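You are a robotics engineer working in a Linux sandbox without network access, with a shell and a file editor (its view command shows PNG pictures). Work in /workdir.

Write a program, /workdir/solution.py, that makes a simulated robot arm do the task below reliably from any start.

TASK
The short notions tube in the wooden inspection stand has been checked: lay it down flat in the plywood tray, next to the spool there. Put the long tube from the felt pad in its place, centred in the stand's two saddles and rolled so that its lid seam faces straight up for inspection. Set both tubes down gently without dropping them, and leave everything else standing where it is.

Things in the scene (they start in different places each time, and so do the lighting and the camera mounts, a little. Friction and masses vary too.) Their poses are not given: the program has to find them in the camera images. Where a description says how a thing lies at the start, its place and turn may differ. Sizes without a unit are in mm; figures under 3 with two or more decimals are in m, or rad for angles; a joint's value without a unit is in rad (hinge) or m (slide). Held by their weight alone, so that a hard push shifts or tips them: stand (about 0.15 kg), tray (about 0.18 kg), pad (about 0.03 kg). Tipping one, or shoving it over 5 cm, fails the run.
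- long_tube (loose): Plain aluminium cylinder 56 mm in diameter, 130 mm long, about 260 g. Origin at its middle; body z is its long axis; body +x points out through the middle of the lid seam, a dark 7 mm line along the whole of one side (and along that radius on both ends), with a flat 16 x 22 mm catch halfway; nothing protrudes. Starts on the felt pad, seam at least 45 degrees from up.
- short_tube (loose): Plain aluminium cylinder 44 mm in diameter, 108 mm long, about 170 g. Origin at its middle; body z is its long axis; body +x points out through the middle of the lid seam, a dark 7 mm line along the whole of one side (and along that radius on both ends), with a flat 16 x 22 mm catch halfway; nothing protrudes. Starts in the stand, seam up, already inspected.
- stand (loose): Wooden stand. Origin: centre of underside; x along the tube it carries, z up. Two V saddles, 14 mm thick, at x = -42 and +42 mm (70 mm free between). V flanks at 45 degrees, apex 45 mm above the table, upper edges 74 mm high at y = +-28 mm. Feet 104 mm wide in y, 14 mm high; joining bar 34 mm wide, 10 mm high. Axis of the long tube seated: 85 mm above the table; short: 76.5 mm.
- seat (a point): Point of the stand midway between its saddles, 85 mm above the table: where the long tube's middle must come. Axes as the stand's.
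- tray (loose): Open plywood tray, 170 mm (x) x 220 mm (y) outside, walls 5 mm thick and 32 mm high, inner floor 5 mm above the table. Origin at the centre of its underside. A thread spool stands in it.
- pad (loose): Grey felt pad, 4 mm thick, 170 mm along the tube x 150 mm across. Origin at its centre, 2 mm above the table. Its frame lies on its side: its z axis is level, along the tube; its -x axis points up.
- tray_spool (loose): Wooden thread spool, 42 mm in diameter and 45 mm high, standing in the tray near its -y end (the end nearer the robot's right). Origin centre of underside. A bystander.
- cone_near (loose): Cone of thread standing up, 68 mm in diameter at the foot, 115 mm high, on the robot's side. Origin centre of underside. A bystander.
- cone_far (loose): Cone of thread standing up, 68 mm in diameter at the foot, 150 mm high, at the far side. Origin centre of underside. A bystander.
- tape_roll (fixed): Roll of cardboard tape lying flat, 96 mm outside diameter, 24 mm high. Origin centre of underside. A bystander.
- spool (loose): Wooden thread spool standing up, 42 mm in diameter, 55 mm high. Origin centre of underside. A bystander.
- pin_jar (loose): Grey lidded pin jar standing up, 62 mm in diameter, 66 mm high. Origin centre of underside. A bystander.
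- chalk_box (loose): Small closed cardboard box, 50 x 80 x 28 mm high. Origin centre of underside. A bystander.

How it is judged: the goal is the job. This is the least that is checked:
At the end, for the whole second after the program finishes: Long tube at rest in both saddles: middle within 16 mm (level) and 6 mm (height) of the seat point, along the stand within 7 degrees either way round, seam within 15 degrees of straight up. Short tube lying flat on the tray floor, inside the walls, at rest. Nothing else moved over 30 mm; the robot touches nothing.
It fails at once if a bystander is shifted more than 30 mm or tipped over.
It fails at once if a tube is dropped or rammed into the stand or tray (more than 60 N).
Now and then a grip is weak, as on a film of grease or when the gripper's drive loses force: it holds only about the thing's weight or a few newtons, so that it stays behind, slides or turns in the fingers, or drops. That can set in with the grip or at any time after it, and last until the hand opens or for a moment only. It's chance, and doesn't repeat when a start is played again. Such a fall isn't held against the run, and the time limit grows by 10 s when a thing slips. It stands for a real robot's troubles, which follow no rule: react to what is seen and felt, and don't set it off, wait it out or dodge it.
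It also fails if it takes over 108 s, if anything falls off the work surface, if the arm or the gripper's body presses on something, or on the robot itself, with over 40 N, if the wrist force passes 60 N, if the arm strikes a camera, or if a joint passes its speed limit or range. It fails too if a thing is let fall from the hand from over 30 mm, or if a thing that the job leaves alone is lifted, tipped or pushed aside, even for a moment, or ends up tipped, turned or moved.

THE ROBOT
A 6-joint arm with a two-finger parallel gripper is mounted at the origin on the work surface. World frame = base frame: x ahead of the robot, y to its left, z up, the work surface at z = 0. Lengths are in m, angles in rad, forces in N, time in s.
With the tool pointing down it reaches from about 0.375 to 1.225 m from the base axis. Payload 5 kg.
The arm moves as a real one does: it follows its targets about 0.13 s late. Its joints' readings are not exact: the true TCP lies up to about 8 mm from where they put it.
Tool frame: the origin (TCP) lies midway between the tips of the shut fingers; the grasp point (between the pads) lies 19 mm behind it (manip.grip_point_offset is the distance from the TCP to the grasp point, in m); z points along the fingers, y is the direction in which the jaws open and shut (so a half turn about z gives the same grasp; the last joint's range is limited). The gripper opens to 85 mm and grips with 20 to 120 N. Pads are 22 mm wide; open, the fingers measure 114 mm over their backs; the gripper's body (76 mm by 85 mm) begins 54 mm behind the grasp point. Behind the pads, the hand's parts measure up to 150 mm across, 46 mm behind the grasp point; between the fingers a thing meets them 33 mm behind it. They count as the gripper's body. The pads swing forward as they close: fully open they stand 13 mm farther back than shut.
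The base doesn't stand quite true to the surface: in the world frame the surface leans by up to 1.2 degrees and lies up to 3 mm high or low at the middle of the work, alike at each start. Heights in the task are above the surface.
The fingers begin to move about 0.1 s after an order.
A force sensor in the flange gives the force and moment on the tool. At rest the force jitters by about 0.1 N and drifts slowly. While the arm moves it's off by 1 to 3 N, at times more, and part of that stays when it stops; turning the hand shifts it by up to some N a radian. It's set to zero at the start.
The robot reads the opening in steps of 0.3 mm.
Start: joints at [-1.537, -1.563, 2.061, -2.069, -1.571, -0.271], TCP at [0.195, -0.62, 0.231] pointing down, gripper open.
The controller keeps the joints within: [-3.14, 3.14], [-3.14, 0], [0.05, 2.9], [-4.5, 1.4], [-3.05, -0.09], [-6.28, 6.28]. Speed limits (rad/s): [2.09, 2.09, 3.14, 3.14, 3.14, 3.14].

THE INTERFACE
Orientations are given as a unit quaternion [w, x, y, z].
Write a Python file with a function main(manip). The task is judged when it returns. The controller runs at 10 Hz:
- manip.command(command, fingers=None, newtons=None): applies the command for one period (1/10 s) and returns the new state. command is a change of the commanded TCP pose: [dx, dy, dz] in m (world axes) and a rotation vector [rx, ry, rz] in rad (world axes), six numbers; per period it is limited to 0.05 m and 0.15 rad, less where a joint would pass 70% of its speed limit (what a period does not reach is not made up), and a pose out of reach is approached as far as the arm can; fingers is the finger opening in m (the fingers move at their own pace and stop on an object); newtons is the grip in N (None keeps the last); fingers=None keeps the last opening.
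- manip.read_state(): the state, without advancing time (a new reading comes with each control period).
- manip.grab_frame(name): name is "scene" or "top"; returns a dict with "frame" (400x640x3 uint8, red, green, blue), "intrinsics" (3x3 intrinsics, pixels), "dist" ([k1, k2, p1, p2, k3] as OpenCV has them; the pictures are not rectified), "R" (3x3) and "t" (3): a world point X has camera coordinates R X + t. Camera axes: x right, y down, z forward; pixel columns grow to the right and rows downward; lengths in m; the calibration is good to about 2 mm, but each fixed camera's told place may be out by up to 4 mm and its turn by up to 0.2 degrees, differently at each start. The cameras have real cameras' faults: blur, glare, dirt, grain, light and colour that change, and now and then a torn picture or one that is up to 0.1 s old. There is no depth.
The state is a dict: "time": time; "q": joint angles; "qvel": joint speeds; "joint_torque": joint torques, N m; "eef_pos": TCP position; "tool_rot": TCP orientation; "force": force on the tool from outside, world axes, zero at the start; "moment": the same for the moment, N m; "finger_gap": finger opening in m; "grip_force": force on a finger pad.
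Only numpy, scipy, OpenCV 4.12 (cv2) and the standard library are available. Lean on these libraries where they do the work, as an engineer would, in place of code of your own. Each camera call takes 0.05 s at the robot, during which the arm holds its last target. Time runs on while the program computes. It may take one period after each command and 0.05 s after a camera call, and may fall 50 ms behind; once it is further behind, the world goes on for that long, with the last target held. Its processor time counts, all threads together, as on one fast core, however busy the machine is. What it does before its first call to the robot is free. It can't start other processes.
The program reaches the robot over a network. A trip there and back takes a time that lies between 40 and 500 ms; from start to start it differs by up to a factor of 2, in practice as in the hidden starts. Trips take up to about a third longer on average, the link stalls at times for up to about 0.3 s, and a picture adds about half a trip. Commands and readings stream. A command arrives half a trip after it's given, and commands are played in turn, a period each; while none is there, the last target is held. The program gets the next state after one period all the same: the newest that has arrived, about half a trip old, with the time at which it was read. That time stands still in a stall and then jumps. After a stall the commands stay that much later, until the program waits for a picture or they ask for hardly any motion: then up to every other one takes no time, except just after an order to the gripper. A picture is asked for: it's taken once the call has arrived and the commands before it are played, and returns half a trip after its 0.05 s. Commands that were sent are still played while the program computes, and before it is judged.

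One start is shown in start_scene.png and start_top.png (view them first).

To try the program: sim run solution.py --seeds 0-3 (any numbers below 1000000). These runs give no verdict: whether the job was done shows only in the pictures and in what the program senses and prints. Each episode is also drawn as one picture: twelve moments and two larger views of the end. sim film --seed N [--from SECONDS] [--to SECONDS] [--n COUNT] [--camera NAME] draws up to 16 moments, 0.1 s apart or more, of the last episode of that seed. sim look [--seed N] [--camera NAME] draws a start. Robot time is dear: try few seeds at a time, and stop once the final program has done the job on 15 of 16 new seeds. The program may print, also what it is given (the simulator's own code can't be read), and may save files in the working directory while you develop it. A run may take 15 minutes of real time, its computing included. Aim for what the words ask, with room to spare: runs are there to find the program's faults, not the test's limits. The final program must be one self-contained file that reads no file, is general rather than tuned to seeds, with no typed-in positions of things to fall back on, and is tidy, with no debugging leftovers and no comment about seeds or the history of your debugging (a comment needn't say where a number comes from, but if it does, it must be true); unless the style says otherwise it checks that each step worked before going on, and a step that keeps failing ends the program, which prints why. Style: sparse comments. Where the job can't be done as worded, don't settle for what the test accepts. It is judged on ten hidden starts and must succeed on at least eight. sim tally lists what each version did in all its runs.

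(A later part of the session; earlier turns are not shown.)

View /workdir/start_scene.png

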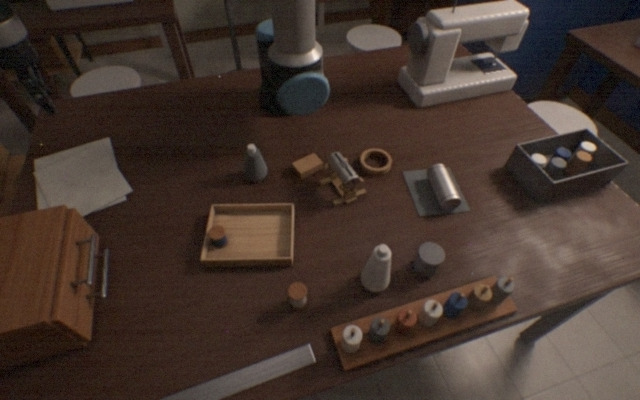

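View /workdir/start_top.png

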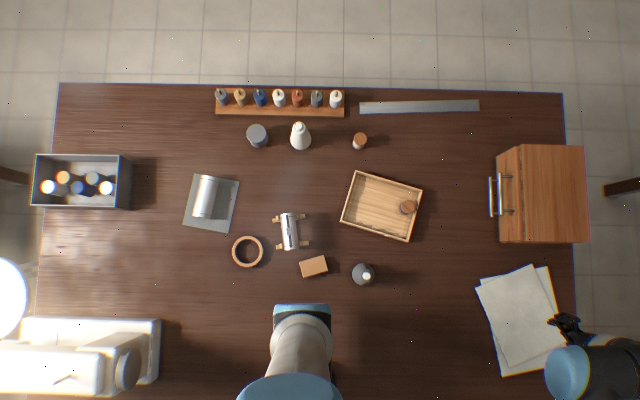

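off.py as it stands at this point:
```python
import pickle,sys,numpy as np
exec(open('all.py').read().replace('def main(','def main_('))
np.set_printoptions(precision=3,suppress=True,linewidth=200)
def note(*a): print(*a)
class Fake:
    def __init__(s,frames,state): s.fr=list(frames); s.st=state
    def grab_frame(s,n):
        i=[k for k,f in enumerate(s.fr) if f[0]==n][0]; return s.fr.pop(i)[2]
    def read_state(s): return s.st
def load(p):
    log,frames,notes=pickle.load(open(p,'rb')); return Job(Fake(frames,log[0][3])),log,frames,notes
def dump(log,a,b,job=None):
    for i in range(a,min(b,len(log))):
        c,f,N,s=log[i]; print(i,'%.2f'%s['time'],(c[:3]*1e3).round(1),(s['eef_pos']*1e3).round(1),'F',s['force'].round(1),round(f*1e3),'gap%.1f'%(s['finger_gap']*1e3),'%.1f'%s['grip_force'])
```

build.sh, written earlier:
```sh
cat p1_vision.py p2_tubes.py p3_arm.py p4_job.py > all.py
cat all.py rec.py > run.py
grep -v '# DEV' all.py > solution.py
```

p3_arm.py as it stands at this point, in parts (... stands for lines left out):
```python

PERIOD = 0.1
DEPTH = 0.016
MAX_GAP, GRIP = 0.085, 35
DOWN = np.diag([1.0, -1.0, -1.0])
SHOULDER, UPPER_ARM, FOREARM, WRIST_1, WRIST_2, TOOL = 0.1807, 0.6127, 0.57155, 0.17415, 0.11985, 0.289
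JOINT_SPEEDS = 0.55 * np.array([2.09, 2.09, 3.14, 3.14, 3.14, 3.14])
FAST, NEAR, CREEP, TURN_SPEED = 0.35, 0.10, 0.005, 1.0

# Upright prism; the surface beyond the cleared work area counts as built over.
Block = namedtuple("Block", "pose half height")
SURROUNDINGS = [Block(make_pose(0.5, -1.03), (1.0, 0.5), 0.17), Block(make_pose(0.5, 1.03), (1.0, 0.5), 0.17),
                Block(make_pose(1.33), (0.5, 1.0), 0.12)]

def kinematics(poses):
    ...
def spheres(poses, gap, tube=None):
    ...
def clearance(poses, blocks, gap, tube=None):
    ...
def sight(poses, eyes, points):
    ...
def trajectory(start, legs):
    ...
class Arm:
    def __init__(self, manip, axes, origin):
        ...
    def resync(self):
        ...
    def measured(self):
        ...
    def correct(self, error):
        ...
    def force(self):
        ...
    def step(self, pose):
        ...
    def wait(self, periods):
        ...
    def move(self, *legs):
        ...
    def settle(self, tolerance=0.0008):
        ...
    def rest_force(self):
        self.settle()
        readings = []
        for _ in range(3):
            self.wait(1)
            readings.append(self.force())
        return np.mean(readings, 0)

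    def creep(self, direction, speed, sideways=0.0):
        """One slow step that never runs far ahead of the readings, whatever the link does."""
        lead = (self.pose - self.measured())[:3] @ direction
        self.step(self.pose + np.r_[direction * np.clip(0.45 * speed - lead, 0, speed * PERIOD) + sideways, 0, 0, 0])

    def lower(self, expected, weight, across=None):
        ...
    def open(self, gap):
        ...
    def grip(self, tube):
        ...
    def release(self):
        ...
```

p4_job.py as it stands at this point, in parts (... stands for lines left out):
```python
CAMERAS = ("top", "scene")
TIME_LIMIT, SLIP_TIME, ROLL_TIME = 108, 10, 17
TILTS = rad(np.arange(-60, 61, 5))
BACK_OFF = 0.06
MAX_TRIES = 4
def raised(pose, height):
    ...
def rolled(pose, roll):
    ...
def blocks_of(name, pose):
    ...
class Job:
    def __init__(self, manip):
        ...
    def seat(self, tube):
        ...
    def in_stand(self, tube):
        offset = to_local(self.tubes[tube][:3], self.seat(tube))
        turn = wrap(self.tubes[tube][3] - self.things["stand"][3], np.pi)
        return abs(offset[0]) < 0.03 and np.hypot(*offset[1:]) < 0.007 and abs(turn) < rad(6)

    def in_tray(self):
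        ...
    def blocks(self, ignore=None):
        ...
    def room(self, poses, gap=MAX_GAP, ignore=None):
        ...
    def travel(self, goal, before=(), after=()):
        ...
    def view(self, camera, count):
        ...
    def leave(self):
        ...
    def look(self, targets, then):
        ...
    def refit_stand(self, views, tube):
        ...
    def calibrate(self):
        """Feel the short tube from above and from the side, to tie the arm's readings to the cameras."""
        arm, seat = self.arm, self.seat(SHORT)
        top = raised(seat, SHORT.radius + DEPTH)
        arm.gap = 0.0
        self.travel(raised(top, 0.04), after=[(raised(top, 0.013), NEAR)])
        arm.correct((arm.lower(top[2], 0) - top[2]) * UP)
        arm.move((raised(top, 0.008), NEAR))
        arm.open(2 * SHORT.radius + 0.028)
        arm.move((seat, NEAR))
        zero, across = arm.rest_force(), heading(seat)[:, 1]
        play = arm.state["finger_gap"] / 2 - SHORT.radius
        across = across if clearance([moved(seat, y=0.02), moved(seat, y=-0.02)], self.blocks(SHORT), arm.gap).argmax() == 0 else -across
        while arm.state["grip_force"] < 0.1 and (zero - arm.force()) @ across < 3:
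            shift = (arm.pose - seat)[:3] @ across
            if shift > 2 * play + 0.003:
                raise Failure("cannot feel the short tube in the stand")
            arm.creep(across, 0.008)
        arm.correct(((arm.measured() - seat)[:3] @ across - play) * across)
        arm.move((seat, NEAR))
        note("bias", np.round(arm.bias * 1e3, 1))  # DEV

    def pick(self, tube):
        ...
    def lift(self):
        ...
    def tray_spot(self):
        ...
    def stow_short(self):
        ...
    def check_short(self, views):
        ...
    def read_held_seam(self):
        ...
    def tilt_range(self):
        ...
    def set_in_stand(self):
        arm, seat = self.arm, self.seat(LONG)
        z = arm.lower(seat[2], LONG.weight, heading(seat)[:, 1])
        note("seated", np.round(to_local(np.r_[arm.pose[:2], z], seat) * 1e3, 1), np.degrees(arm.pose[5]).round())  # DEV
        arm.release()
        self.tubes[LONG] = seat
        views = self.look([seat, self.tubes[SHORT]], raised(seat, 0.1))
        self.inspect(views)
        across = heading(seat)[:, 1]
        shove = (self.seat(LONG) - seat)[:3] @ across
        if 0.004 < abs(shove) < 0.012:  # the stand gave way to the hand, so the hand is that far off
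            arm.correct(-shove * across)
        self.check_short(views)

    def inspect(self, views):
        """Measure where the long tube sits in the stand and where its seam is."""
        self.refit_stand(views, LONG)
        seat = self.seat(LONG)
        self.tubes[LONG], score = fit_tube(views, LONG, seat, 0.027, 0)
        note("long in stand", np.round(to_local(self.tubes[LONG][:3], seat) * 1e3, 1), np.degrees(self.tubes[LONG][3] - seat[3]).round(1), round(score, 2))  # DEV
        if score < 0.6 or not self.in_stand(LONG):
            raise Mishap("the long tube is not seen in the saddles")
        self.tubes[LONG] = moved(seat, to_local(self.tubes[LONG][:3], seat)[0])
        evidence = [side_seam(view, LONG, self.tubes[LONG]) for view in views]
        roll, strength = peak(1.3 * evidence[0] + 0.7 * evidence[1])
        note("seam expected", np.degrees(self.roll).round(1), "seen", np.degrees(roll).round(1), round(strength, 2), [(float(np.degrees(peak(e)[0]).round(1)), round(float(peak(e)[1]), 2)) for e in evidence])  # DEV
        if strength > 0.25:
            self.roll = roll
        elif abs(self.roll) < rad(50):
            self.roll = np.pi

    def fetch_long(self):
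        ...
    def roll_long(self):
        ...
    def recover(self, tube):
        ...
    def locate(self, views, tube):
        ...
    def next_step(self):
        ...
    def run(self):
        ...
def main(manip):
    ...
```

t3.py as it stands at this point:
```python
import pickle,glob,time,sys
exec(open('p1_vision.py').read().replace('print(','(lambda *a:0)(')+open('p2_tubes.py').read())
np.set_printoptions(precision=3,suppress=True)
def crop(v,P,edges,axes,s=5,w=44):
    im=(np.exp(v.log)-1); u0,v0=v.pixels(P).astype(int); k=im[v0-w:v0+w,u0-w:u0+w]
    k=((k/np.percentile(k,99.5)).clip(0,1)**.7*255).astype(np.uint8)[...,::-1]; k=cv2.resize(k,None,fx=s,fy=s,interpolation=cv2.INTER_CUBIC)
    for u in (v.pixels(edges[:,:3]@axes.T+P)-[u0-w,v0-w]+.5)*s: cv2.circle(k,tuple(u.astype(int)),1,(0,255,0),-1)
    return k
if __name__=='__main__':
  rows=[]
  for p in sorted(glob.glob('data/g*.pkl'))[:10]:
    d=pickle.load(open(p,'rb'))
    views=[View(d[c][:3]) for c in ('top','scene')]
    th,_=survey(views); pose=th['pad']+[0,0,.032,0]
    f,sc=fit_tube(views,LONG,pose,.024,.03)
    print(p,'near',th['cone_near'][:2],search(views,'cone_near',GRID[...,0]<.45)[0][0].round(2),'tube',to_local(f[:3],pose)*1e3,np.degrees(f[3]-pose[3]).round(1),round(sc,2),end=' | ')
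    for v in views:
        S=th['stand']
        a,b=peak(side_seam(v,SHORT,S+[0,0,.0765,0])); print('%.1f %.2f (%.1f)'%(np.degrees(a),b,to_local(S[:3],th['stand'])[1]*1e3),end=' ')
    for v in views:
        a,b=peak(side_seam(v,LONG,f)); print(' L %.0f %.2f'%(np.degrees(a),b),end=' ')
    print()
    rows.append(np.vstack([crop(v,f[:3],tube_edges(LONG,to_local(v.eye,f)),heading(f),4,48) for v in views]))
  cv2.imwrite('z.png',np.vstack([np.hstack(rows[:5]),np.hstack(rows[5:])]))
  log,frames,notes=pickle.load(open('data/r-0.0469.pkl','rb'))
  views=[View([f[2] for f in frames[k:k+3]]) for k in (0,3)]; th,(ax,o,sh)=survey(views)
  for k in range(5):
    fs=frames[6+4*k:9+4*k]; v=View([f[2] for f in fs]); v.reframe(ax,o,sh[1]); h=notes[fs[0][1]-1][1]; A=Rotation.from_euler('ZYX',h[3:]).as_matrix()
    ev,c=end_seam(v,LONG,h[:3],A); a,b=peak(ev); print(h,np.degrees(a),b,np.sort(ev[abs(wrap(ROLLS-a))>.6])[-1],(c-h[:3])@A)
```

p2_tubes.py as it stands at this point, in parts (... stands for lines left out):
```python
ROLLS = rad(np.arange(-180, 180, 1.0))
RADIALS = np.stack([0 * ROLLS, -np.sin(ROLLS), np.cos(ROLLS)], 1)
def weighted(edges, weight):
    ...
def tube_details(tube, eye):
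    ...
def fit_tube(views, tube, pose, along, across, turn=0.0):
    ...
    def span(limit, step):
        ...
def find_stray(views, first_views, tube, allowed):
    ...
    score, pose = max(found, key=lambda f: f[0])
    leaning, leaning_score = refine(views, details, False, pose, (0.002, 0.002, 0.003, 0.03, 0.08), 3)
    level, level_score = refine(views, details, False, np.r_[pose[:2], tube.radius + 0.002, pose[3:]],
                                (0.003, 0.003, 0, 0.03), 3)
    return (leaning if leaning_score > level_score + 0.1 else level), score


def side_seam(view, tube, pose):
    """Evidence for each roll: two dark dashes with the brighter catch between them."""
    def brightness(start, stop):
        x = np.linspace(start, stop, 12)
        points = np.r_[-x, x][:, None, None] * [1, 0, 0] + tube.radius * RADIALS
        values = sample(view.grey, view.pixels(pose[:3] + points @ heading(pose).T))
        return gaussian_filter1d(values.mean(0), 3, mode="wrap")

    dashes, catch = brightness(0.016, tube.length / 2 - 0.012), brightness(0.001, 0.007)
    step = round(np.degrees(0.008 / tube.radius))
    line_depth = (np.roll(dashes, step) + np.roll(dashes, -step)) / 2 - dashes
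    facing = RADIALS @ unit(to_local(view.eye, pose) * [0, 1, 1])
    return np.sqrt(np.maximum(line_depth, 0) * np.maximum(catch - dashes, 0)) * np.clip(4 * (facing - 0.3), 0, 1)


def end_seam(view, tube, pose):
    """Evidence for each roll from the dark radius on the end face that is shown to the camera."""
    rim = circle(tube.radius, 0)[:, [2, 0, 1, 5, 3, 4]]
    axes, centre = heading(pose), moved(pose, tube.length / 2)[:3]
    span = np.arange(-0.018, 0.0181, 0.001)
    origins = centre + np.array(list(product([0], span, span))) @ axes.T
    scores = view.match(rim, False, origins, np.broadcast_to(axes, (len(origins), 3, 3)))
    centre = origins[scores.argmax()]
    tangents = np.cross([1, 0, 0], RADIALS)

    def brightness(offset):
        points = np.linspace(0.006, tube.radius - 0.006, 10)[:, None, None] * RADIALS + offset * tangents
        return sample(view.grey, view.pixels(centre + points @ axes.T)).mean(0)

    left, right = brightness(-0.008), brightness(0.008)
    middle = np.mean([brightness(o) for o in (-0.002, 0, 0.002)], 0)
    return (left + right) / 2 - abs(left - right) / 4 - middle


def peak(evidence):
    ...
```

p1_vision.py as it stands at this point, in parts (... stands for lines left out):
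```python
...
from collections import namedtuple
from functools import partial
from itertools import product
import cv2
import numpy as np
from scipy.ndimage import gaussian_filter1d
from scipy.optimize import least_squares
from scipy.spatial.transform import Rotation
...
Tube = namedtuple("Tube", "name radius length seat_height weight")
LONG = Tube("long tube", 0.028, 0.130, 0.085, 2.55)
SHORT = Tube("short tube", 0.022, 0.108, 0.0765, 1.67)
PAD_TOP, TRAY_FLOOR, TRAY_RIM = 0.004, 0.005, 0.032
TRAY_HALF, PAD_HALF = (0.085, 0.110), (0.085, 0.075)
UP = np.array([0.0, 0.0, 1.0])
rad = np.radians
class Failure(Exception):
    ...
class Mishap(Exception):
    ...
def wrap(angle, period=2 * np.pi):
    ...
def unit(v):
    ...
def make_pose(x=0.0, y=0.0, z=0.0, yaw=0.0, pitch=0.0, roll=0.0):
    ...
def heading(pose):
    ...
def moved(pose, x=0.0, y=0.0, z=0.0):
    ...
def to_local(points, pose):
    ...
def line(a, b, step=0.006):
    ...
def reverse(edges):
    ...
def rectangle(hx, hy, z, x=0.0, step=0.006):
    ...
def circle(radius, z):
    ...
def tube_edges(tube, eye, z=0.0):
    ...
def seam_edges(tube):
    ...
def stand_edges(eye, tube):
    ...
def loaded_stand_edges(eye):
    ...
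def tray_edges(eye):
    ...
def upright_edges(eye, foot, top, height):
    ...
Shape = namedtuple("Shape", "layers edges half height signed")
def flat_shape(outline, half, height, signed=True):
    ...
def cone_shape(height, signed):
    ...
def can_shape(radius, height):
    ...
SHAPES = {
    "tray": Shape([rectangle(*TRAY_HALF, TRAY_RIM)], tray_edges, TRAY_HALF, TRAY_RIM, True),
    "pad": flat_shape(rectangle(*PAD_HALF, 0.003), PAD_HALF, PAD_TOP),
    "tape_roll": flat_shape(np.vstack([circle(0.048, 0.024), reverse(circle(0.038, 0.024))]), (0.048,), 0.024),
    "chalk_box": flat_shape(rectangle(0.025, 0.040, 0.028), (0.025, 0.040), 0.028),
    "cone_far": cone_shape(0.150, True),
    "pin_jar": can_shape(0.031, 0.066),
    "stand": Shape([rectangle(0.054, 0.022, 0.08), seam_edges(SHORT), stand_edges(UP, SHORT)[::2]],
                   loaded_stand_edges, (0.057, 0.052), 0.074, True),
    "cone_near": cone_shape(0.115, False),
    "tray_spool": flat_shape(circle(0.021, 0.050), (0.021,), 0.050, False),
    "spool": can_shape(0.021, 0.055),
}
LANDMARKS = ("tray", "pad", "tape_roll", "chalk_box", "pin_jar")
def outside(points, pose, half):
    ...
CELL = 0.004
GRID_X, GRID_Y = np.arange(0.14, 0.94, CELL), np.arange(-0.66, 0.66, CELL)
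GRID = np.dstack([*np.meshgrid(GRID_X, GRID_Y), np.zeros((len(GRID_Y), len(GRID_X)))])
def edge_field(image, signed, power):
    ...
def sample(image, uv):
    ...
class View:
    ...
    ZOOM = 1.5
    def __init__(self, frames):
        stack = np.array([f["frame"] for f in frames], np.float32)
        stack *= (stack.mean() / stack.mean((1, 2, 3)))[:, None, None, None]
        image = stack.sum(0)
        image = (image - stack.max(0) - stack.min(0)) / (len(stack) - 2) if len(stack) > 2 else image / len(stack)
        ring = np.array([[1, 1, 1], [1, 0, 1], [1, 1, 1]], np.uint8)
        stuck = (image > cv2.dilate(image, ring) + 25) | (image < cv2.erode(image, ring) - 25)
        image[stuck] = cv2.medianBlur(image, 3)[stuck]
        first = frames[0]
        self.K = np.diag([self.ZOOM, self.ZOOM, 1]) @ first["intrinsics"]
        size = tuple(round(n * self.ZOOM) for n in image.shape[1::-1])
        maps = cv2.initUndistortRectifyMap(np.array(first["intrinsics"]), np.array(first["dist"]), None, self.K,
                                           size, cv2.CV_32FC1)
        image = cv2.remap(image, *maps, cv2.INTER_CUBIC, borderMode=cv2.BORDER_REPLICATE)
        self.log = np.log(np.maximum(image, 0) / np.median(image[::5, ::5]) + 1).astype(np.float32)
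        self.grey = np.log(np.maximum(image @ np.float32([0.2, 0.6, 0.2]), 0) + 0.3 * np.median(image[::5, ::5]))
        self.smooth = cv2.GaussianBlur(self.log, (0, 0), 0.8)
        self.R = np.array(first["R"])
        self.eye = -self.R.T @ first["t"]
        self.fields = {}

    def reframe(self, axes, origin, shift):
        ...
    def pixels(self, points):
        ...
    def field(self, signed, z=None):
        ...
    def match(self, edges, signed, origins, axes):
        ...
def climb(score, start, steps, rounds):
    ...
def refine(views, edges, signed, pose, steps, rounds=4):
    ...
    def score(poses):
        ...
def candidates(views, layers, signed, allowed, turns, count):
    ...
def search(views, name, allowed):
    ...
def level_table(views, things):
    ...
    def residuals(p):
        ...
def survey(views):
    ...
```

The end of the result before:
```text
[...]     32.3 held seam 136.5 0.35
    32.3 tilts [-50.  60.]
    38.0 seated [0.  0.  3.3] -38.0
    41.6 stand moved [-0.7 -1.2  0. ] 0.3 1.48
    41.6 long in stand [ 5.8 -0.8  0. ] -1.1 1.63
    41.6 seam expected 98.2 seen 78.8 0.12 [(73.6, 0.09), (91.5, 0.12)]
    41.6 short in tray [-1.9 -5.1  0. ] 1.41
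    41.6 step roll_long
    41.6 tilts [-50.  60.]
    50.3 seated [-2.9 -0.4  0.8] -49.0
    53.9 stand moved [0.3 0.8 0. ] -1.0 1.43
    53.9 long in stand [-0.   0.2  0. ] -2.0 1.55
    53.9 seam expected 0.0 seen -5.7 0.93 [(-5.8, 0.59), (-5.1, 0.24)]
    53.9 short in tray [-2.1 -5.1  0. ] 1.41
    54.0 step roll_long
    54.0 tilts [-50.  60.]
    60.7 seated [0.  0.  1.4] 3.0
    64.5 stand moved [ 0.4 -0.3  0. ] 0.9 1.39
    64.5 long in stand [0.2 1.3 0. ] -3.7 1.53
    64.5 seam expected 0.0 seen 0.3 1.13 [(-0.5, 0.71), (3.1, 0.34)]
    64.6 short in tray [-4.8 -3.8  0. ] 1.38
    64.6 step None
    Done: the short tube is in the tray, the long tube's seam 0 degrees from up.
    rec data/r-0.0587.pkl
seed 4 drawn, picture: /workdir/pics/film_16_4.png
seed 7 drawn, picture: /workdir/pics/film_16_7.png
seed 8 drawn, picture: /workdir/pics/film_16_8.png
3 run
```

```bash
cd /workdir; python3 - <<'E'
from off import *
log,fr,no=pickle.load(open('data/r-0.0265.pkl','rb'))
F=np.array([np.linalg.norm(l[3]['force']) for l in log]); print([(i,round(log[i][3]['time'],1),F[i].round()) for i in np.flatnonzero(F>18)])
t=np.array([l[3]['time'] for l in log]); dump(log,np.searchsorted(t,46.5),np.searchsorted(t,52.3))
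E
sim film --seed 4 --from 47 --to 52 --n 9
```

```text
[(np.int64(77), 11.0, np.float64(18.0)), (np.int64(78), 11.1, np.float64(23.0)), (np.int64(79), 11.2, np.float64(29.0)), (np.int64(222), 25.5, np.float64(22.0)), (np.int64(358), 41.2, np.float64(19.0)), (np.int64(359), 41.3, np.float64(26.0)), (np.int64(360), 41.4, np.float64(37.0)), (np.int64(409), 47.8, np.float64(18.0)), (np.int64(442), 51.1, np.float64(21.0)), (np.int64(443), 51.1, np.float64(29.0)), (np.int64(444), 51.2, np.float64(41.0)), (np.int64(445), 51.3, np.float64(48.0))]
397 46.54 [-0.6 -3.1 -5.7] [475.3 -21.2  98.7] F [4.1 0.4 2.3] 80 gap79.9 0.0
398 46.66 [-0.4 -1.9 -3.5] [474.5 -27.5  88.9] F [3.7 0.6 1.6] 80 gap79.9 0.0
399 46.75 [-0.1 -0.7 -1.3] [473.9 -31.6  81.8] F [3.9 1.3 1.4] 80 gap79.9 0.0
400 46.83 [-0.  -0.1 -0.1] [473.2 -34.6  76.3] F [4.4 0.4 1.3] 80 gap79.9 0.0
401 46.94 [0. 0. 0.] [472.6 -37.3  71.3] F [ 4.1 -0.3  1.2] 80 gap79.9 0.0
402 47.05 [0. 0. 0.] [472.3 -38.7  68.7] F [ 3.9 -0.4  0.8] 80 gap79.9 0.0
403 47.16 [0. 0. 0.] [472.3 -39.2  67.9] F [ 3.8 -0.6  1.6] 73 gap79.9 0.0
404 47.25 [0. 0. 0.] [472.3 -39.3  67.7] F [ 3.8 -0.6  1.2] 66 gap79.9 0.0
405 47.27 [0. 0. 0.] [472.3 -39.3  67.8] F [ 4.  -0.5  1.3] 59 gap79.9 0.0
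406 47.45 [0. 0. 0.] [472.3 -39.3  67.7] F [ 3.9 -0.6  1.4] 52 gap73.1 0.0
407 47.53 [0. 0. 0.] [472.3 -39.3  67.7] F [ 3.7 -0.6  1.7] 0 gap66.5 0.0
408 47.65 [0. 0. 0.] [472.3 -39.3  67.7] F [ 3.7 -0.6  1.5] 0 gap61.5 0.0
409 47.75 [0. 0. 0.] [472.4 -39.4  67.9] F [ 1.7 -0.7 18.1] 0 gap54.9 37.4
410 47.84 [0. 0. 0.] [472.6 -39.5  68. ] F [ 2.3 -0.4  7.9] 0 gap54.9 35.9
411 47.93 [-0.  -0.   0.5] [472.5 -39.5  68. ] F [ 2.4 -0.   7.9] 0 gap54.9 35.9
412 48.04 [-0.  -0.   1.5] [472.6 -39.4  68. ] F [ 2.4 -0.2  7.9] 0 gap54.9 35.9
413 48.15 [-0.  -0.   2.5] [472.6 -39.5  68. ] F [ 2.4 -0.   7.6] 0 gap54.9 35.9
414 48.25 [-0.   0.1  3.1] [472.5 -39.4  68.1] F [ 4.6 -1.5  1.7] 0 gap54.9 36.8
415 48.35 [-0.   0.4  2.5] [472.2 -39.3  68.6] F [ 3.9 -0.2 -1.1] 0 gap54.9 37.2
416 48.45 [0.  0.8 1.4] [472.1 -39.3  70.3] F [ 5.1  0.  -1.1] 0 gap54.9 37.2
417 48.54 [0.1 1.2 0.3] [472.1 -39.3  72.5] F [ 4.8 -0.4 -1.4] 0 gap54.9 37.2
418 48.65 [ 0.1  1.5 -0.3] [472.  -39.1  75.4] F [ 3.7  1.1 -1. ] 0 gap55.5 16.9
419 48.75 [ 0.1  1.6 -0.3] [471.9 -38.5  77.4] F [ 4.2  0.1 -1.7] 0 gap54.6 43.7
420 48.84 [ 0.1  1.6 -0.1] [471.8 -37.8  78.3] F [ 4.3 -0.3 -0.7] 0 gap54.6 43.7
421 48.95 [0.1 1.6 0. ] [471.7 -36.5  78.4] F [ 4.9 -0.5 -1. ] 0 gap54.6 43.7
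422 49.05 [0.1 1.6 0.2] [471.7 -35.1  78.1] F [ 4.3 -0.  -1.6] 0 gap54.6 43.7
423 49.12 [0.1 1.5 0.2] [471.7 -33.9  77.9] F [ 4.2  0.1 -1.5] 0 gap54.6 43.7
424 49.22 [ 0.1  1.3 -0.3] [471.7 -32.4  77.7] F [ 4.1 -0.7 -1.8] 0 gap54.6 43.7
425 49.35 [ 0.1  0.9 -1. ] [471.9 -30.1  77.8] F [ 3.9 -1.7 -1.5] 0 gap54.6 43.7
426 49.45 [ 0.   0.5 -1.3] [472.  -28.4  78. ] F [ 3.7 -2.1 -1.1] 0 gap54.6 43.7
427 49.55 [ 0.   0.2 -1.3] [472.2 -27.   78.1] F [ 5.1 -2.1 -3.4] 0 gap54.6 43.7
428 49.64 [ 0.   0.  -0.8] [472.4 -26.1  77.9] F [ 4.4 -2.8 -3.8] 0 gap54.6 43.7
429 49.73 [ 0.   0.  -0.1] [472.6 -25.4  77.3] F [ 3.9 -1.6 -4.1] 0 gap54.6 43.7
430 49.83 [0. 0. 0.] [472.8 -25.   76.3] F [ 3.1 -1.8 -3.5] 0 gap54.6 43.7
431 49.95 [0. 0. 0.] [472.9 -24.7  75.1] F [ 3.5 -2.4 -3. ] 0 gap54.6 43.8
432 50.04 [0. 0. 0.] [472.9 -24.7  74.6] F [ 3.3 -2.5 -2.9] 0 gap54.6 43.8
433 50.14 [0. 0. 0.] [473.  -24.6  74.3] F [ 3.5 -2.5 -3. ] 0 gap54.6 43.8
434 50.25 [0. 0. 0.] [473.  -24.6  74.3] F [ 3.5 -2.5 -2.9] 0 gap54.6 43.8
435 50.33 [ 0.   0.  -0.5] [473.  -24.6  74.3] F [ 3.5 -2.3 -3. ] 0 gap54.6 43.8
436 50.44 [ 0.   0.  -0.5] [473.  -24.6  74.3] F [ 3.5 -2.4 -2.9] 0 gap54.6 43.8
437 50.55 [ 0.   0.  -0.5] [473.  -24.6  74.3] F [ 3.4 -2.5 -3.1] 0 gap54.6 43.8
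438 50.64 [ 0.   0.  -0.5] [473.  -24.6  74.1] F [ 3.6 -2.4 -3.1] 0 gap54.6 43.8
439 50.74 [ 0.   0.  -0.5] [473.  -24.6  73.7] F [ 3.5 -2.6 -2.6] 0 gap54.6 43.8
440 50.84 [ 0.   0.  -0.4] [473.1 -24.6  73.3] F [ 2.8 -2.3  3. ] 0 gap54.6 44.4
441 50.95 [ 0.   0.  -0.4] [473.4 -24.8  73. ] F [ 2.5 -2.3  8.1] 0 gap54.6 44.9
442 51.06 [ 0.   0.  -0.3] [473.6 -24.9  72.8] F [-1.9 -1.6 21. ] 0 gap54.6 46.1
443 51.12 [-0. -0.  2.] [473.8 -24.9  72.7] F [-4.8 -0.2 28.6] 0 gap54.6 46.8
444 51.24 [0. 0. 0.] [474.1 -25.1  72.5] F [-7.7  1.5 39.7] 0 gap54.6 47.8
445 51.34 [0. 0. 0.] [474.4 -25.2  72.4] F [-10.    2.3  47.2] 0 gap54.6 48.5
446 51.44 [0. 0. 0.] [474.3 -25.1  72.7] F [ 6.4  1.2 15.6] 55 gap54.6 45.3
447 51.55 [0. 0. 0.] [473.7 -25.   73. ] F [ 5.8 -2.7  4.2] 57 gap54.6 44.4
448 51.62 [0. 0. 0.] [473.6 -25.   73.1] F [ 5.8 -3.   2.9] 60 gap54.6 44.4
449 51.74 [0. 0. 0.] [473.5 -24.9  73.1] F [ 5.7 -3.   2.4] 78 gap54.6 44.3
450 51.85 [0. 0. 0.] [473.3 -24.8  73. ] F [ 4.  -1.7 -1.2] 78 gap56.7 0.0
451 51.95 [0. 0. 0.] [473.1 -24.6  72.8] F [ 4.3 -1.4 -1.3] 78 gap59.7 0.0
452 52.05 [0. 0. 0.] [473.1 -24.6  72.8] F [ 4.1 -1.7 -1.5] 78 gap64.7 0.0
453 52.12 [0. 0. 0.] [473.1 -24.6  72.8] F [ 3.8 -1.6 -1.6] 78 gap75.1 0.0
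454 52.25 [-0.2 -0.8  1.7] [473.1 -24.6  72.8] F [ 3.9 -1.8 -1.5] 78 gap78.1 0.0
picture: /workdir/pics/part_0_4.png
```

```bash
cd /workdir; python3 - <<'E'
s=open('p3_arm.py').read()
a=s.index('    def creep('); b=s.index('    def open(')
s=s[:a]+'''    def creep(self, direction, lead, sideways=0.0):
        """One slow step, at most `lead` ahead of the readings: that bounds the force whatever the link does."""
        ahead = (self.pose - self.measured())[:3] @ direction
        self.step(self.pose + np.r_[direction * np.clip(lead - ahead, 0, lead / 3.5) + sideways, 0, 0, 0])

    def lower(self, expected, weight=0.0, across=None):
        """Creep down until the weight is borne, giving way along `across`. Returns the height of the contact."""
        zero = self.rest_force()
        while self.pose[2] > expected - 0.016:
            force, height = self.force() - zero, self.measured()[2]
            if force[2] > weight + 2:
                self.step(np.r_[self.pose[:2], height, self.pose[3:]])
                return height
            sideways = 0.0
            if across is not None:
                push = force @ across
                sideways = across * np.sign(push) * np.clip(0.0005 * (abs(push) - 1), 0, 0.0003)
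            self.creep(-UP, 0.001 if weight and height < expected + 0.005 else 0.0016, sideways)
        raise Mishap("felt nothing where there should be contact")

'''+s[b:]
s=s.replace("FAST, NEAR, CREEP, TURN_SPEED = 0.35, 0.10, 0.005, 1.0","FAST, NEAR, TURN_SPEED = 0.35, 0.10, 1.0").replace("0.085, 35","0.085, 25")
open('p3_arm.py','w').write(s)
s=open('p4_job.py').read()
s=s.replace("arm.creep(across, 0.008)","arm.creep(across, 0.0035)").replace("arm.lower(top[2], 0)","arm.lower(top[2])").replace("raised(top, 0.013)","raised(top, 0.012)").replace("abs(turn) < rad(6)","abs(turn) < rad(8)")
open('p4_job.py','w').write(s)
E
sh build.sh; sim run run.py --seeds 10-13 | cut -c1-200
```

```text
seed 10: ran (57.93 s, 1.36 s of it while the program computed)
  peaks (forces smoothed over 0.04 s; joint_speed as a share of its limit): {'wrist_N': 17.95, 'joint_speed': 0.45}
  printed:
    2.8 stand moved [-1.8  0.4  0. ] 0.0 1.44
    2.8 things {'tray': [0.51, -0.35, -0.1], 'pad': [0.58, 0.31, -0.43], 'stand': [0.67, -0.12, 0.21]} 0 [ 0.594  0.311  0.032 -0.414  0.     0.   ] 1.5
    17.6 bias [-1.1  5.1 -5.3]
    17.6 step stow_short
    24.3 tray contact 3.0
    28.9 short in tray [-2.5 -0.2  0. ] 1.11
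    28.9 step fetch_long
    33.8 held seam 101.0 0.3
    33.8 tilts [-60.  60.]
    40.7 seated [0.  0.  0.4] -20.0
    44.1 stand moved [-0.2  0.8  0. ] -0.3 1.44
    44.2 long in stand [-3.2  0.3  0. ] 2.0 1.63
    44.2 seam expected 80.5 seen 61.5 0.35 [(57.9, 0.13), (64.6, 0.37)]
    44.2 short in tray [-2.7 -0.2  0. ] 1.11
    44.2 step roll_long
    44.2 tilts [-60.  60.]
    52.9 seated [ 1.6 -0.4  0.2] -31.0
    56.4 stand moved [0.2 0.7 0. ] -0.7 1.4
    56.5 long in stand [ 2.1 -0.6  0. ] 0.3 1.71
    56.5 seam expected 0.0 seen 2.8 1.04 [(3.7, 0.57), (1.1, 0.48)]
    56.5 short in tray [-3.2 -0.5  0. ] 1.02
    56.5 step None
    Done: the short tube is in the tray, the long tube's seam 3 degrees from up.
    rec data/r-0.0561.pkl
seed 11: ran (70.89 s, 1.34 s of it while the program computed)
  peaks (forces smoothed over 0.04 s; joint_speed as a share of its limit): {'wrist_N': 17.76, 'joint_speed': 0.56}
  printed:
    3.0 stand moved [-0.2  0.7  0. ] 0.3 1.01
    3.0 things {'tray': [0.55, -0.06, 0.01], 'pad': [0.46, -0.4, -0.24], 'stand': [0.51, 0.19, -0.22]} 1 [ 0.461 -0.422  0.032 -0.257  0.     0.   ] 1.03
    16.6 bias [ 0.7  2.9 -2.3]
    16.6 step stow_short
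    25.2 tray contact -0.0
    29.4 short in tray [-2.8 -3.   0. ] 1.0
    29.4 step fetch_long
    34.6 held seam -144.4 0.31
    34.6 tilts [-60.  60.]
    41.5 seated [0.  0.  2.5] 42.0
    45.9 stand moved [-0.4 -1.6  0. ] 0.6 1.06
    45.9 long in stand [4.1 1.6 0. ] 0.6 1.17
    45.9 seam expected -102.2 seen 61.2 0.11 [(61.7, 0.04), (60.8, 0.09)]
    45.9 short in tray [-2.3 -3.8  0. ] 1.01
    45.9 step roll_long
    45.9 tilts [-60.  60.]
    53.6 seated [-2.1 -0.   3.7] 51.0
    58.2 stand moved [ 0.1 -0.4  0. ] 0.9 1.11
    58.2 long in stand [-0.3 -0.8  0. ] 0.9 1.21
    58.2 seam expected 0.0 seen 17.4 0.76 [(18.5, 0.27), (16.3, 0.6)]
    58.3 short in tray [-3. -3.  0.] 1.03
    58.3 step roll_long
    58.3 tilts [-60.  60.]
    65.5 seated [0.2 0.  0.9] -9.0
    69.4 stand moved [0.4 0.1 0. ] -0.3 1.08
    69.4 long in stand [-0.2  1.   0. ] -0.6 1.15
    69.4 seam expected 0.0 seen 1.7 0.53 [(-17.4, 0.2), (0.6, 0.61)]
    69.5 short in tray [-2.5 -4.3  0. ] 1.02
    69.5 step None
    Done: the short tube is in the tray, the long tube's seam 2 degrees from up.
    rec data/r-0.0127.pkl
seed 12: ran (60.58 s, 1.23 s of it while the program computed)
  peaks (forces smoothed over 0.04 s; joint_speed as a share of its limit): {'wrist_N': 20.63, 'joint_speed': 0.34}
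  printed:
    2.9 stand moved [-2.9  0.8  0. ] 0.6 1.44
    3.0 things {'tray': [0.5, -0.16, 0.02], 'pad': [0.63, 0.34, -0.25], 'stand': [0.67, 0.1, -0.24]} 3 [ 0.639  0.335  0.032 -0.33   0.     0.   ] 1.59
    17.1 bias [ 0.5  2.1 -2.4]
    17.1 step stow_short
    24.1 tray contact 3.1
    28.5 short in tray [-2.2 -1.8  0. ] 1.35
    28.5 step fetch_long
    33.7 held seam 169.6 0.34
    33.7 tilts [-60.  60.]
    41.4 seated [ 0.  -2.6 -1.3] -55.0
    45.0 stand moved [-0.2  2.3  0. ] -1.0 1.37
    45.0 long in stand [-1.3  0.2  0. ] 1.4 1.65
    45.0 seam expected 114.8 seen -48.2 0.12 [(-48.2, 0.09), (45.8, 0.06)]
    45.0 short in tray [-2.2 -1.8  0. ] 1.34
    45.0 step roll_long
    45.0 tilts [-60.  60.]
    55.6 seated [ 0.7 -0.7  0.9] -57.0
    59.1 stand moved [-0.   1.5  0. ] -3.4 1.33
    59.1 long in stand [0.6 2.1 0. ] 2.0 1.68
    59.1 seam expected 0.0 seen 4.6 1.18 [(5.6, 0.73), (1.3, 0.41)]
    59.2 short in tray [-2.5 -2.   0. ] 1.33
    59.2 step None
    Done: the short tube is in the tray, the long tube's seam 5 degrees from up.
    rec data/r-0.0400.pkl
seed 13: ran (66.72 s, 1.34 s of it while the program computed)
  peaks (forces smoothed over 0.04 s; joint_speed as a share of its limit): {'wrist_N': 13.91, 'joint_speed': 0.58}
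  printed:
    2.3 stand moved [1.9 0.2 0. ] 0.1 1.23
    2.4 things {'tray': [0.54, -0.38, 0.19], 'pad': [0.47, 0.3, -0.16], 'stand': [0.67, -0.08, -0.3]} 1 [ 0.474  0.323  0.032 -0.305  0.     0.   ] 1.03
    16.4 bias [ 0.9  2.9 -6.4]
    16.4 step stow_short
    23.7 tray contact 2.4
    28.1 short in tray [-1.8 -4.5  0. ] 0.88
    28.1 step fetch_long
    32.9 held seam 172.7 0.34
    32.9 tilts [-20.  60.]
    39.7 seated [ 0.  0. -0.] 60.0
    44.0 stand moved [-0.2 -4.4  0. ] 1.9 1.18
    44.0 long in stand [-3. -0.  0.] 1.1 1.25
    44.0 seam expected -127.3 seen -52.7 0.17 [(1.6, 0.1), (43.4, 0.08)]
    44.0 short in tray [-2.6 -3.3  0. ] 0.89
    44.0 step roll_long
    44.0 tilts [-25.  60.]
    50.8 seated [1.5 0.  3.5] 60.0
    55.0 stand moved [0.5 5.2 0. ] 0.7 1.22
    55.1 long in stand [-1.4 -0.1  0. ] 1.1 1.26
    55.1 seam expected -42.3 seen -38.1 0.99 [(-38.9, 0.55), (-35.6, 0.43)]
    55.1 short in tray [-2.6 -3.3  0. ] 0.91
    55.1 step roll_long
    55.1 tilts [-25.  60.]
    61.7 seated [0.7 0.  2. ] 19.0
    65.2 stand moved [ 0.  -1.5  0. ] 0.9 1.18
    65.3 long in stand [-0.7  0.6  0. ] 0.6 1.27
    65.3 seam expected 0.0 seen 2.8 1.4 [(3.2, 0.78), (1.3, 0.57)]
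    65.3 short in tray [-2.6 -3.8  0. ] 0.89
    65.3 step None
    Done: the short tube is in the tray, the long tube's seam 3 degrees from up.
    rec data/r-0.0216.pkl
seed 10 drawn, picture: /workdir/pics/film_20_10.png
seed 11 drawn, picture: /workdir/pics/film_20_11.png
seed 12 drawn, picture: /workdir/pics/film_20_12.png
seed 13 drawn, picture: /workdir/pics/film_20_13.png
4 run
```

```bash
cd /workdir; cat > v2.py <<'E'
from off import *
import off
off.note=lambda *a:0
def crop(v,P,pts,s=4,w=40):
    im=(np.exp(v.log)-1); u0,v0=v.pixels(P).astype(int); k=im[v0-w:v0+w,u0-w:u0+w]
    k=((k/np.percentile(k,99.5)).clip(0,1)**.7*255).astype(np.uint8)[...,::-1]; k=cv2.resize(k,None,fx=s,fy=s,interpolation=cv2.INTER_CUBIC)
    for u in (v.pixels(pts)-[u0-w,v0-w]+.5)*s: cv2.circle(k,tuple(u.astype(int)),1,(0,255,0),-1)
    return k
def mk(j,fs):
    v=View([f[2] for f in fs]); v.reframe(j.axes,j.origin,j.shifts[CAMERAS.index(fs[0][0])]); return v
def held(j,log,fr,no):
    n=[n for n in no if n[2][0]=='held seam'][0]; b=[n for n in no if n[2][0]=='bias'][0][2][1]/1e3
    j.arm.state=log[n[0]][3]; j.arm.bias=b; return mk(j,fr[n[1]-2:n[1]]),j.arm.measured()
if __name__=='__main__':
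  rows=[]
  for p in sys.argv[1:]:
    j,log,fr,no=load('data/r%s.pkl'%p); v,pose=held(j,log,fr,no)
    rim = circle(.028, 0)[:, [2, 0, 1, 5, 3, 4]]; axes=heading(pose); c=moved(pose,.065)[:3]
    span=np.arange(-.018,.0181,.001); o=c+np.array(list(product([0],span,span)))@axes.T
    c2=o[v.match(rim,False,o,np.broadcast_to(axes,(len(o),3,3))).argmax()]; r=peak(end_seam(v,LONG,pose))[0]
    print(p,(c2-c)@axes*1e3,np.degrees(r))
    row=[crop(v,c2,c2+np.vstack([rim[:,:3],np.linspace(0,.028,6)[:,None]*[0,-np.sin(r),np.cos(r)]])@axes.T,8,20)]
    ns=[n for n in no if n[2][0]=='seam expected']
    for n in (ns[0],ns[-1]):
        vs=[mk(j,fr[n[1]-4:n[1]-2]),mk(j,fr[n[1]-2:n[1]])]; j.inspect(vs); S=j.things['stand']; T=j.tubes[LONG]
        for v in vs: row.append(crop(v,T[:3]-[0,0,.02],np.vstack([stand_edges(to_local(v.eye,S),LONG)[:,:3]@heading(S).T+S[:3],tube_edges(LONG,to_local(v.eye,T))[:,:3]@heading(T).T+T[:3]]),3,53)[:320,:320]); row[-1]=cv2.resize(row[-1],(320,320))
    rows.append(np.hstack(row))
  cv2.imwrite('z.png',np.vstack(rows))
E
python3 v2.py -0.0292 -0.0561 -0.0127 -0.0400 -0.0216 -0.0587
```

View /workdir/z.png

```text
-0.0292 [-0.  6.  5.] -55.59038095830706
-0.0561 [-0.  8.  4.] 100.21840403556784
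-0.0127 [ 0. -0.  4.] -144.52749085581465
-0.0400 [0. 8. 1.] 170.23622466783712
-0.0216 [-0.  8.  3.] 173.45671932048478
-0.0587 [ 0. -6.  1.] 135.88160709156472
```

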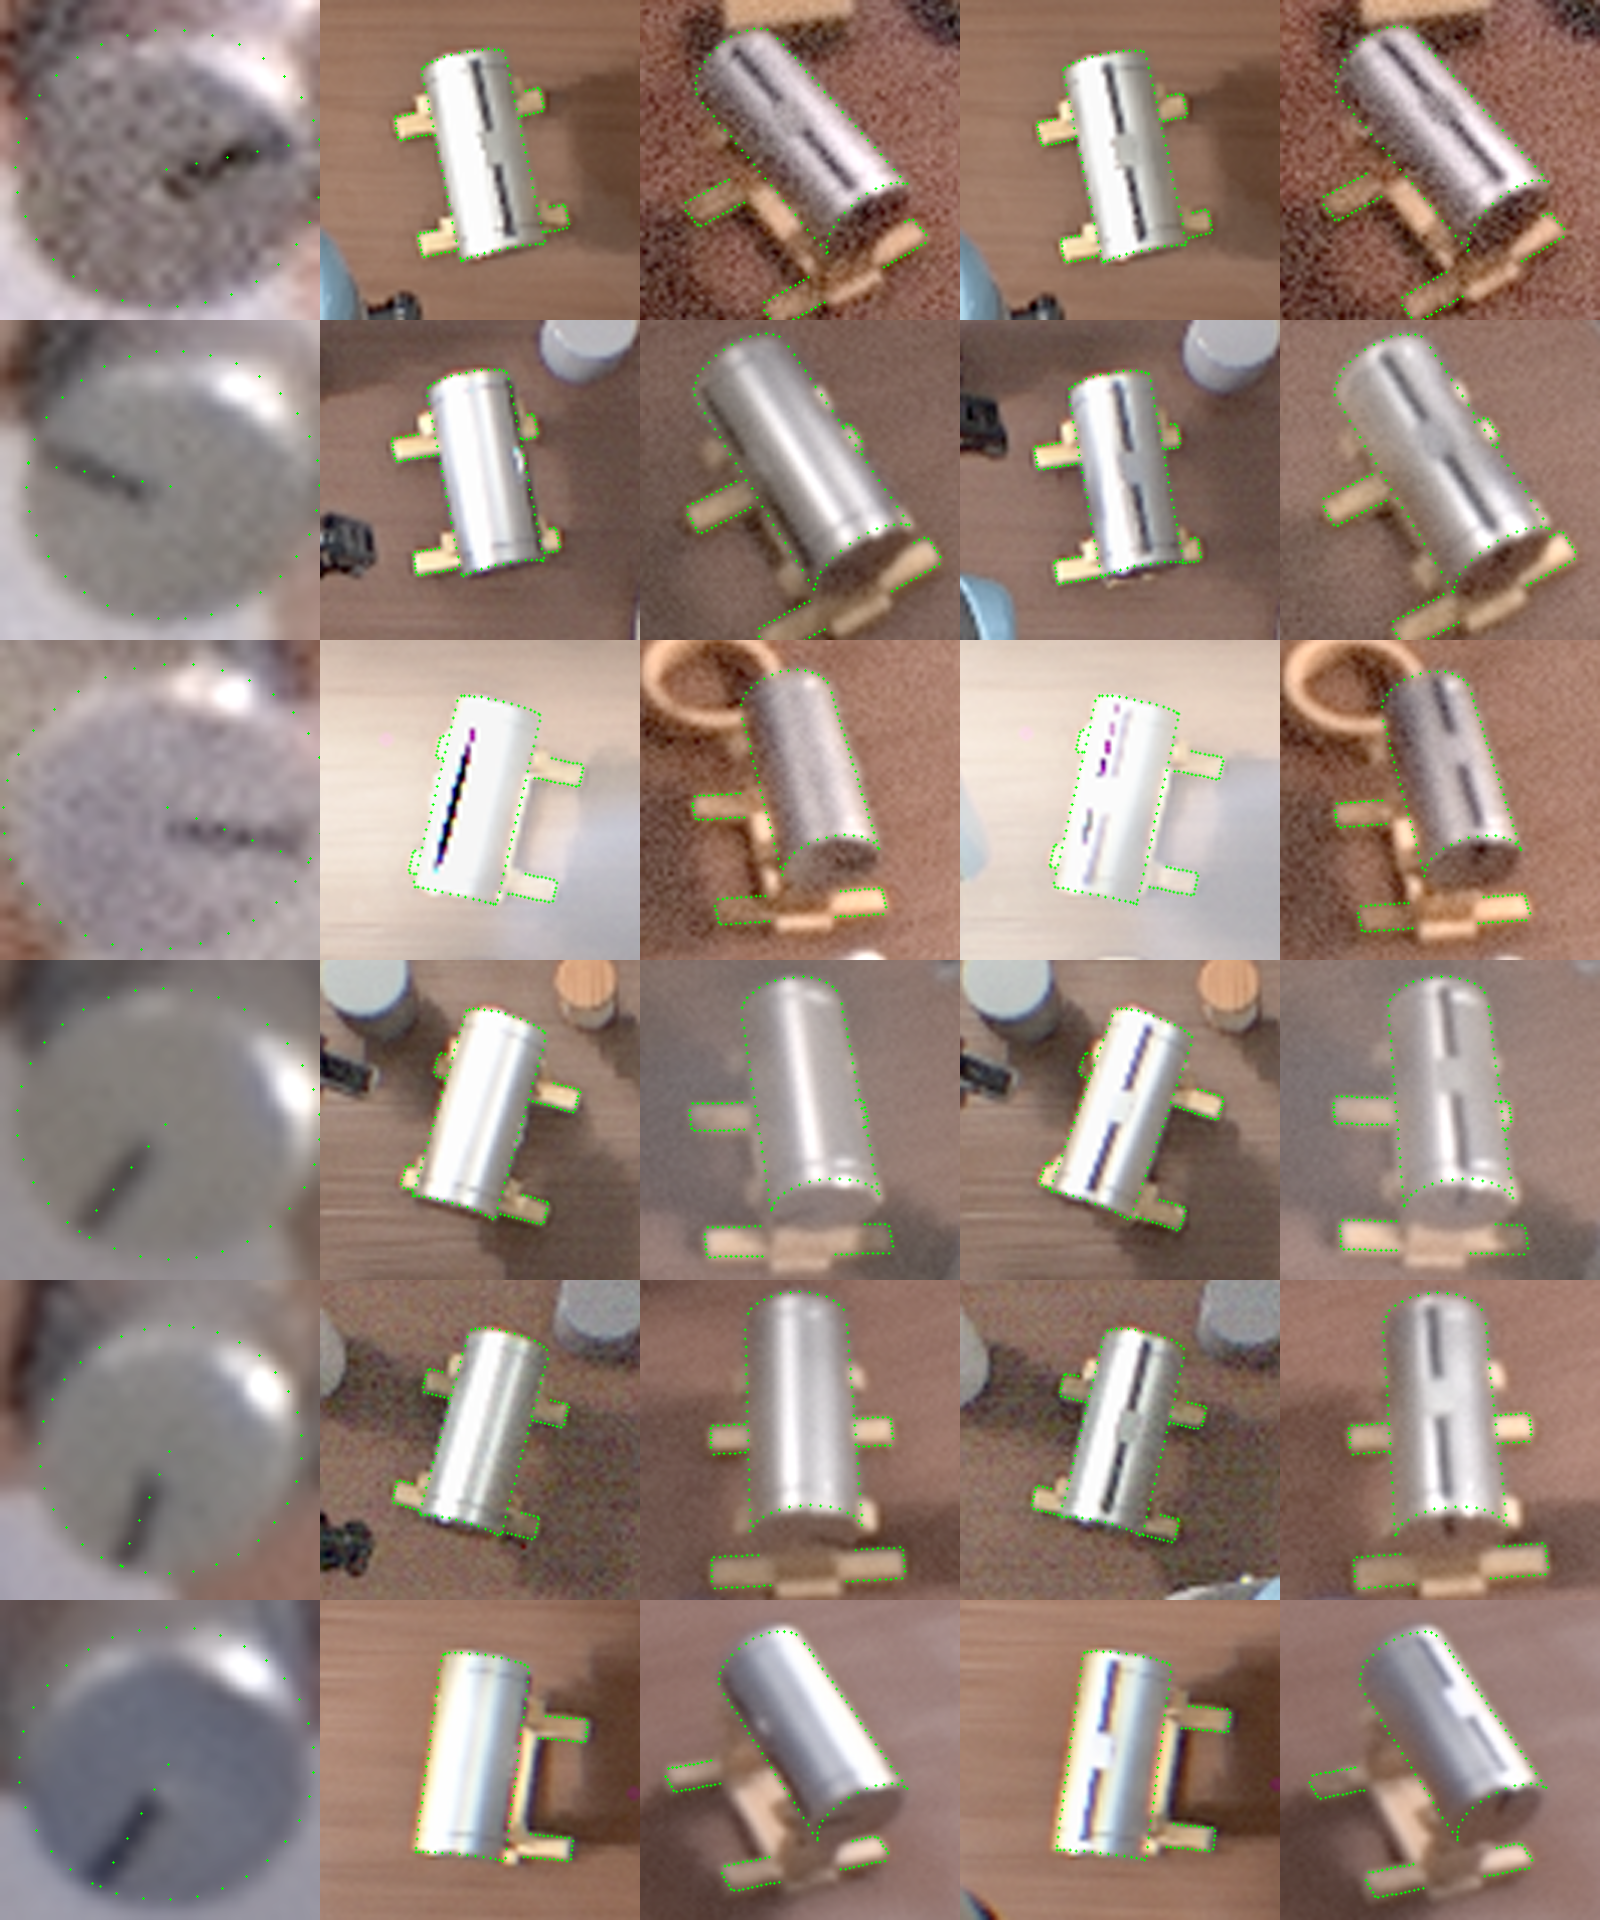

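```bash
cd /workdir; python3 - <<'E'
s=open('p2_tubes.py').read()
a=s.index('    def brightness(offset):'); b=s.index('def peak(')
s=s[:a]+'''    offsets = np.arange(-0.013, 0.0131, 0.001)[:, None, None, None]
    points = np.linspace(0.003, tube.radius - 0.005, 12)[:, None, None] * RADIALS + offsets * tangents
    strips = sample(view.grey, view.pixels(centre + points @ axes.T))
    left, middle, right = strips[:-14], strips[7:-7], strips[14:]
    depth = (left + right) / 2 - abs(left - right) / 2 - middle
    return depth.mean(1).max(0)


'''+s[b:]
s=s.replace("tangents = np.cross([1, 0, 0], RADIALS)\n\n","tangents = np.cross([1, 0, 0], RADIALS)\n")
s=s.replace("    rim = circle(tube.radius, 0)[","    rim = circle(tube.radius - 0.001, 0)[")
a=s.index('def side_seam'); b=s.index('def end_seam')
s=s[:a]+'''def side_seam(view, tube, pose):
    """Evidence for each roll: two dark dashes with the brighter catch between them."""
    def profile(image, start, stop):
        x = np.linspace(start, stop, 12)
        points = np.r_[-x, x][:, None, None] * [1, 0, 0] + tube.radius * RADIALS
        values = sample(image, view.pixels(pose[:3] + points @ heading(pose).T))
        return gaussian_filter1d(values.mean(0), 3, mode="wrap")

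    dashes, catch = profile(view.grey, 0.016, tube.length / 2 - 0.012), profile(view.grey, 0.001, 0.007)
    step = round(np.degrees(0.008 / tube.radius))
    line_depth = (np.roll(dashes, step) + np.roll(dashes, -step)) / 2 - dashes
    facing = RADIALS @ unit(to_local(view.eye, pose) * [0, 1, 1])
    # In an overexposed picture a highlight can turn black and pass for the seam.
    trust = np.clip(2 * (0.9 - profile(view.clipped, 0, 0.05)[facing > 0.5].mean()), 0.15, 1)
    evidence = np.sqrt(np.maximum(line_depth, 0) * np.maximum(catch - dashes, 0))
    return trust * evidence * np.clip(4 * (facing - 0.3), 0, 1)


'''+s[b:]
open('p2_tubes.py','w').write(s)
s=open('p1_vision.py').read()
s=s.replace("        self.smooth =","        self.clipped = (image[..., 1] > 245).astype(np.float32)\n        self.smooth =")
open('p1_vision.py','w').write(s)
s=open('p4_job.py').read()
s=s.replace("0.004 < abs(shove) < 0.012","0.006 < abs(shove) < 0.013")
s=s.replace('''        self.tubes[LONG] = moved(seat, to_local(self.tubes[LONG][:3], seat)[0])
''','''        along, across, _ = to_local(self.tubes[LONG][:3], seat)
        turn = make_pose(yaw=wrap(self.tubes[LONG][3] - seat[3], np.pi))
        self.things["stand"] = moved(self.things["stand"], y=across / 2) + turn / 2
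        self.tubes[LONG] = moved(self.seat(LONG), along)
''').replace("peak(1.3 * evidence[0] + 0.7 * evidence[1])","peak(sum(evidence))")
open('p4_job.py','w').write(s)
E
sh build.sh; cat > v3.py <<'E'
from v2 import *
truth={'-0.0469':113,'-0.0265':-56,'-0.0292':-43,'-0.0561':85,'-0.0127':-127,'-0.0400':174,'-0.0216':177,'-0.0587':131}
for p,t in truth.items():
    j,log,fr,no=load('data/r%s.pkl'%p); v,pose=held(j,log,fr,no)
    ev=end_seam(v,LONG,pose); a,b=peak(ev); print(p,t,np.degrees(a).round(1),round(b,2),'next',ev[abs(wrap(ROLLS-a))>.8].max().round(2))
    for n in [n for n in no if n[2][0]=='seam expected']:
        vs=[mk(j,fr[n[1]-4:n[1]-2]),mk(j,fr[n[1]-2:n[1]])]; off.note=lambda *a:a[0].startswith('seam') and print('    ',n[2][1],n[2][3],*a[2:]); j.inspect(vs); off.note=lambda *a:0
E
python3 v3.py
```

```text
-0.0469 113 107.5 0.37 next 0.01
     89.5 28.1 seen 30.8 0.08 [(20.7, 0.04), (35.2, 0.05)]
     0.0 -24.3 seen -23.1 1.19 [(-24.9, 0.94), (-18.6, 0.41)]
     0.0 -2.8 seen -2.2 1.29 [(-3.9, 0.78), (-0.1, 0.58)]
-0.0265 -56 -58.7 0.4 next 0.06
     -60.7 -54.7 seen -54.5 0.53 [(-54.8, 0.34), (-53.8, 0.19)]
     0.0 2.8 seen 3.0 1.04 [(2.5, 0.6), (3.8, 0.45)]
-0.0292 -43 -42.6 0.57 next 0.08
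     0.0 12.7 seen 11.8 1.36 [(12.4, 0.73), (11.2, 0.63)]
     0.0 0.4 seen 0.5 1.21 [(0.2, 0.73), (1.0, 0.49)]
-0.0561 85 86.4 0.39 next 0.02
     80.5 61.5 seen 63.1 0.37 [(57.4, 0.13), (65.1, 0.34)]
     0.0 2.8 seen 1.9 1.01 [(3.1, 0.57), (0.6, 0.48)]
-0.0127 -127 -129.1 0.43 next 0.03
     -102.2 61.2 seen 63.2 0.11 [(61.3, 0.02), (63.7, 0.09)]
     0.0 17.4 seen 16.4 0.85 [(17.7, 0.27), (15.6, 0.6)]
     0.0 1.7 seen 2.1 0.67 [(-16.5, 0.16), (1.6, 0.61)]
-0.0400 174 172.3 0.35 next 0.02
     114.8 -48.2 seen -48.7 0.08 [(-48.7, 0.08), (46.1, 0.06)]
     0.0 4.6 seen 5.7 1.06 [(7.3, 0.72), (3.2, 0.41)]
-0.0216 177 177.0 0.33 next 0.02
     -127.3 -52.7 seen -53.0 0.16 [(-53.2, 0.09), (43.8, 0.09)]
     -42.3 -38.1 seen -37.8 0.94 [(-39.2, 0.55), (-35.8, 0.43)]
     0.0 2.8 seen 3.6 1.33 [(4.4, 0.77), (2.5, 0.57)]
-0.0587 131 131.9 0.37 next 0.05
     98.2 78.8 seen 85.9 0.16 [(77.4, 0.11), (90.2, 0.14)]
     0.0 -5.7 seen -5.4 0.82 [(-5.8, 0.59), (-4.8, 0.24)]
     0.0 0.3 seen 2.1 1.06 [(0.7, 0.75), (4.6, 0.36)]
```

```bash
cd /workdir; python3 - <<'E'
from v2 import *
for p in ('-0.0127','-0.0292','-0.0400'):
    j,log,fr,no=load('data/r%s.pkl'%p); n=[n for n in no if n[2][0]=='seam expected'][-1]
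    f=fr[n[1]-4][2]; u,v=(j.first_views[0].pixels(j.seat(LONG)[:3])/1.5).astype(int)
    print(f['frame'].max((0,1)),np.percentile(f['frame'][...,1],[50,99,99.9]));print(f['frame'][v+9,u-12:u+12].T)
E
```

```text
[255 255 255] [197. 255. 255.]
[[195 202 250 255 255 255 255 255 242 179 201 255 250 239 215 189 174 167 156 163 191 255 162 145]
 [165 174 233 255 255 255 255 255 246 173 183 251 253 244 220 192 177 169 155 151 161 237 155 140]
 [151 154 210 245 255 255 255 255 255 202 187 236 245 244 226 199 180 169 155 151 151 213 151 147]]
[255 255 255] [109. 255. 255.]
[[128 126 126 122 116 135 189 214 255 255 255 255 255 255 137  66 152 207 186 158 143 120 116 112]
 [ 92  89  89  86  84 114 182 211 255 255 255 255 255 255 129  61 154 209 183 153 136 112 105  99]
 [ 73  69  71  68  67 103 175 208 255 255 255 255 255 255 131  67 155 204 177 145 126 101  93  84]]
[255 255 255] [103. 255. 255.]
[[201 250 255 255 255 255 250  92  92 190 251 255 232 177 140 128 124 118 110  77  64  74  74  83]
 [178 233 255 255 255 255 255  94  71 166 243 255 240 182 142 124 113 108 102  66  46  52  52  63]
 [154 211 255 255 255 255 255 152  94 149 220 252 245 195 149 125 109  98  94  67  47  46  45  52]]
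```

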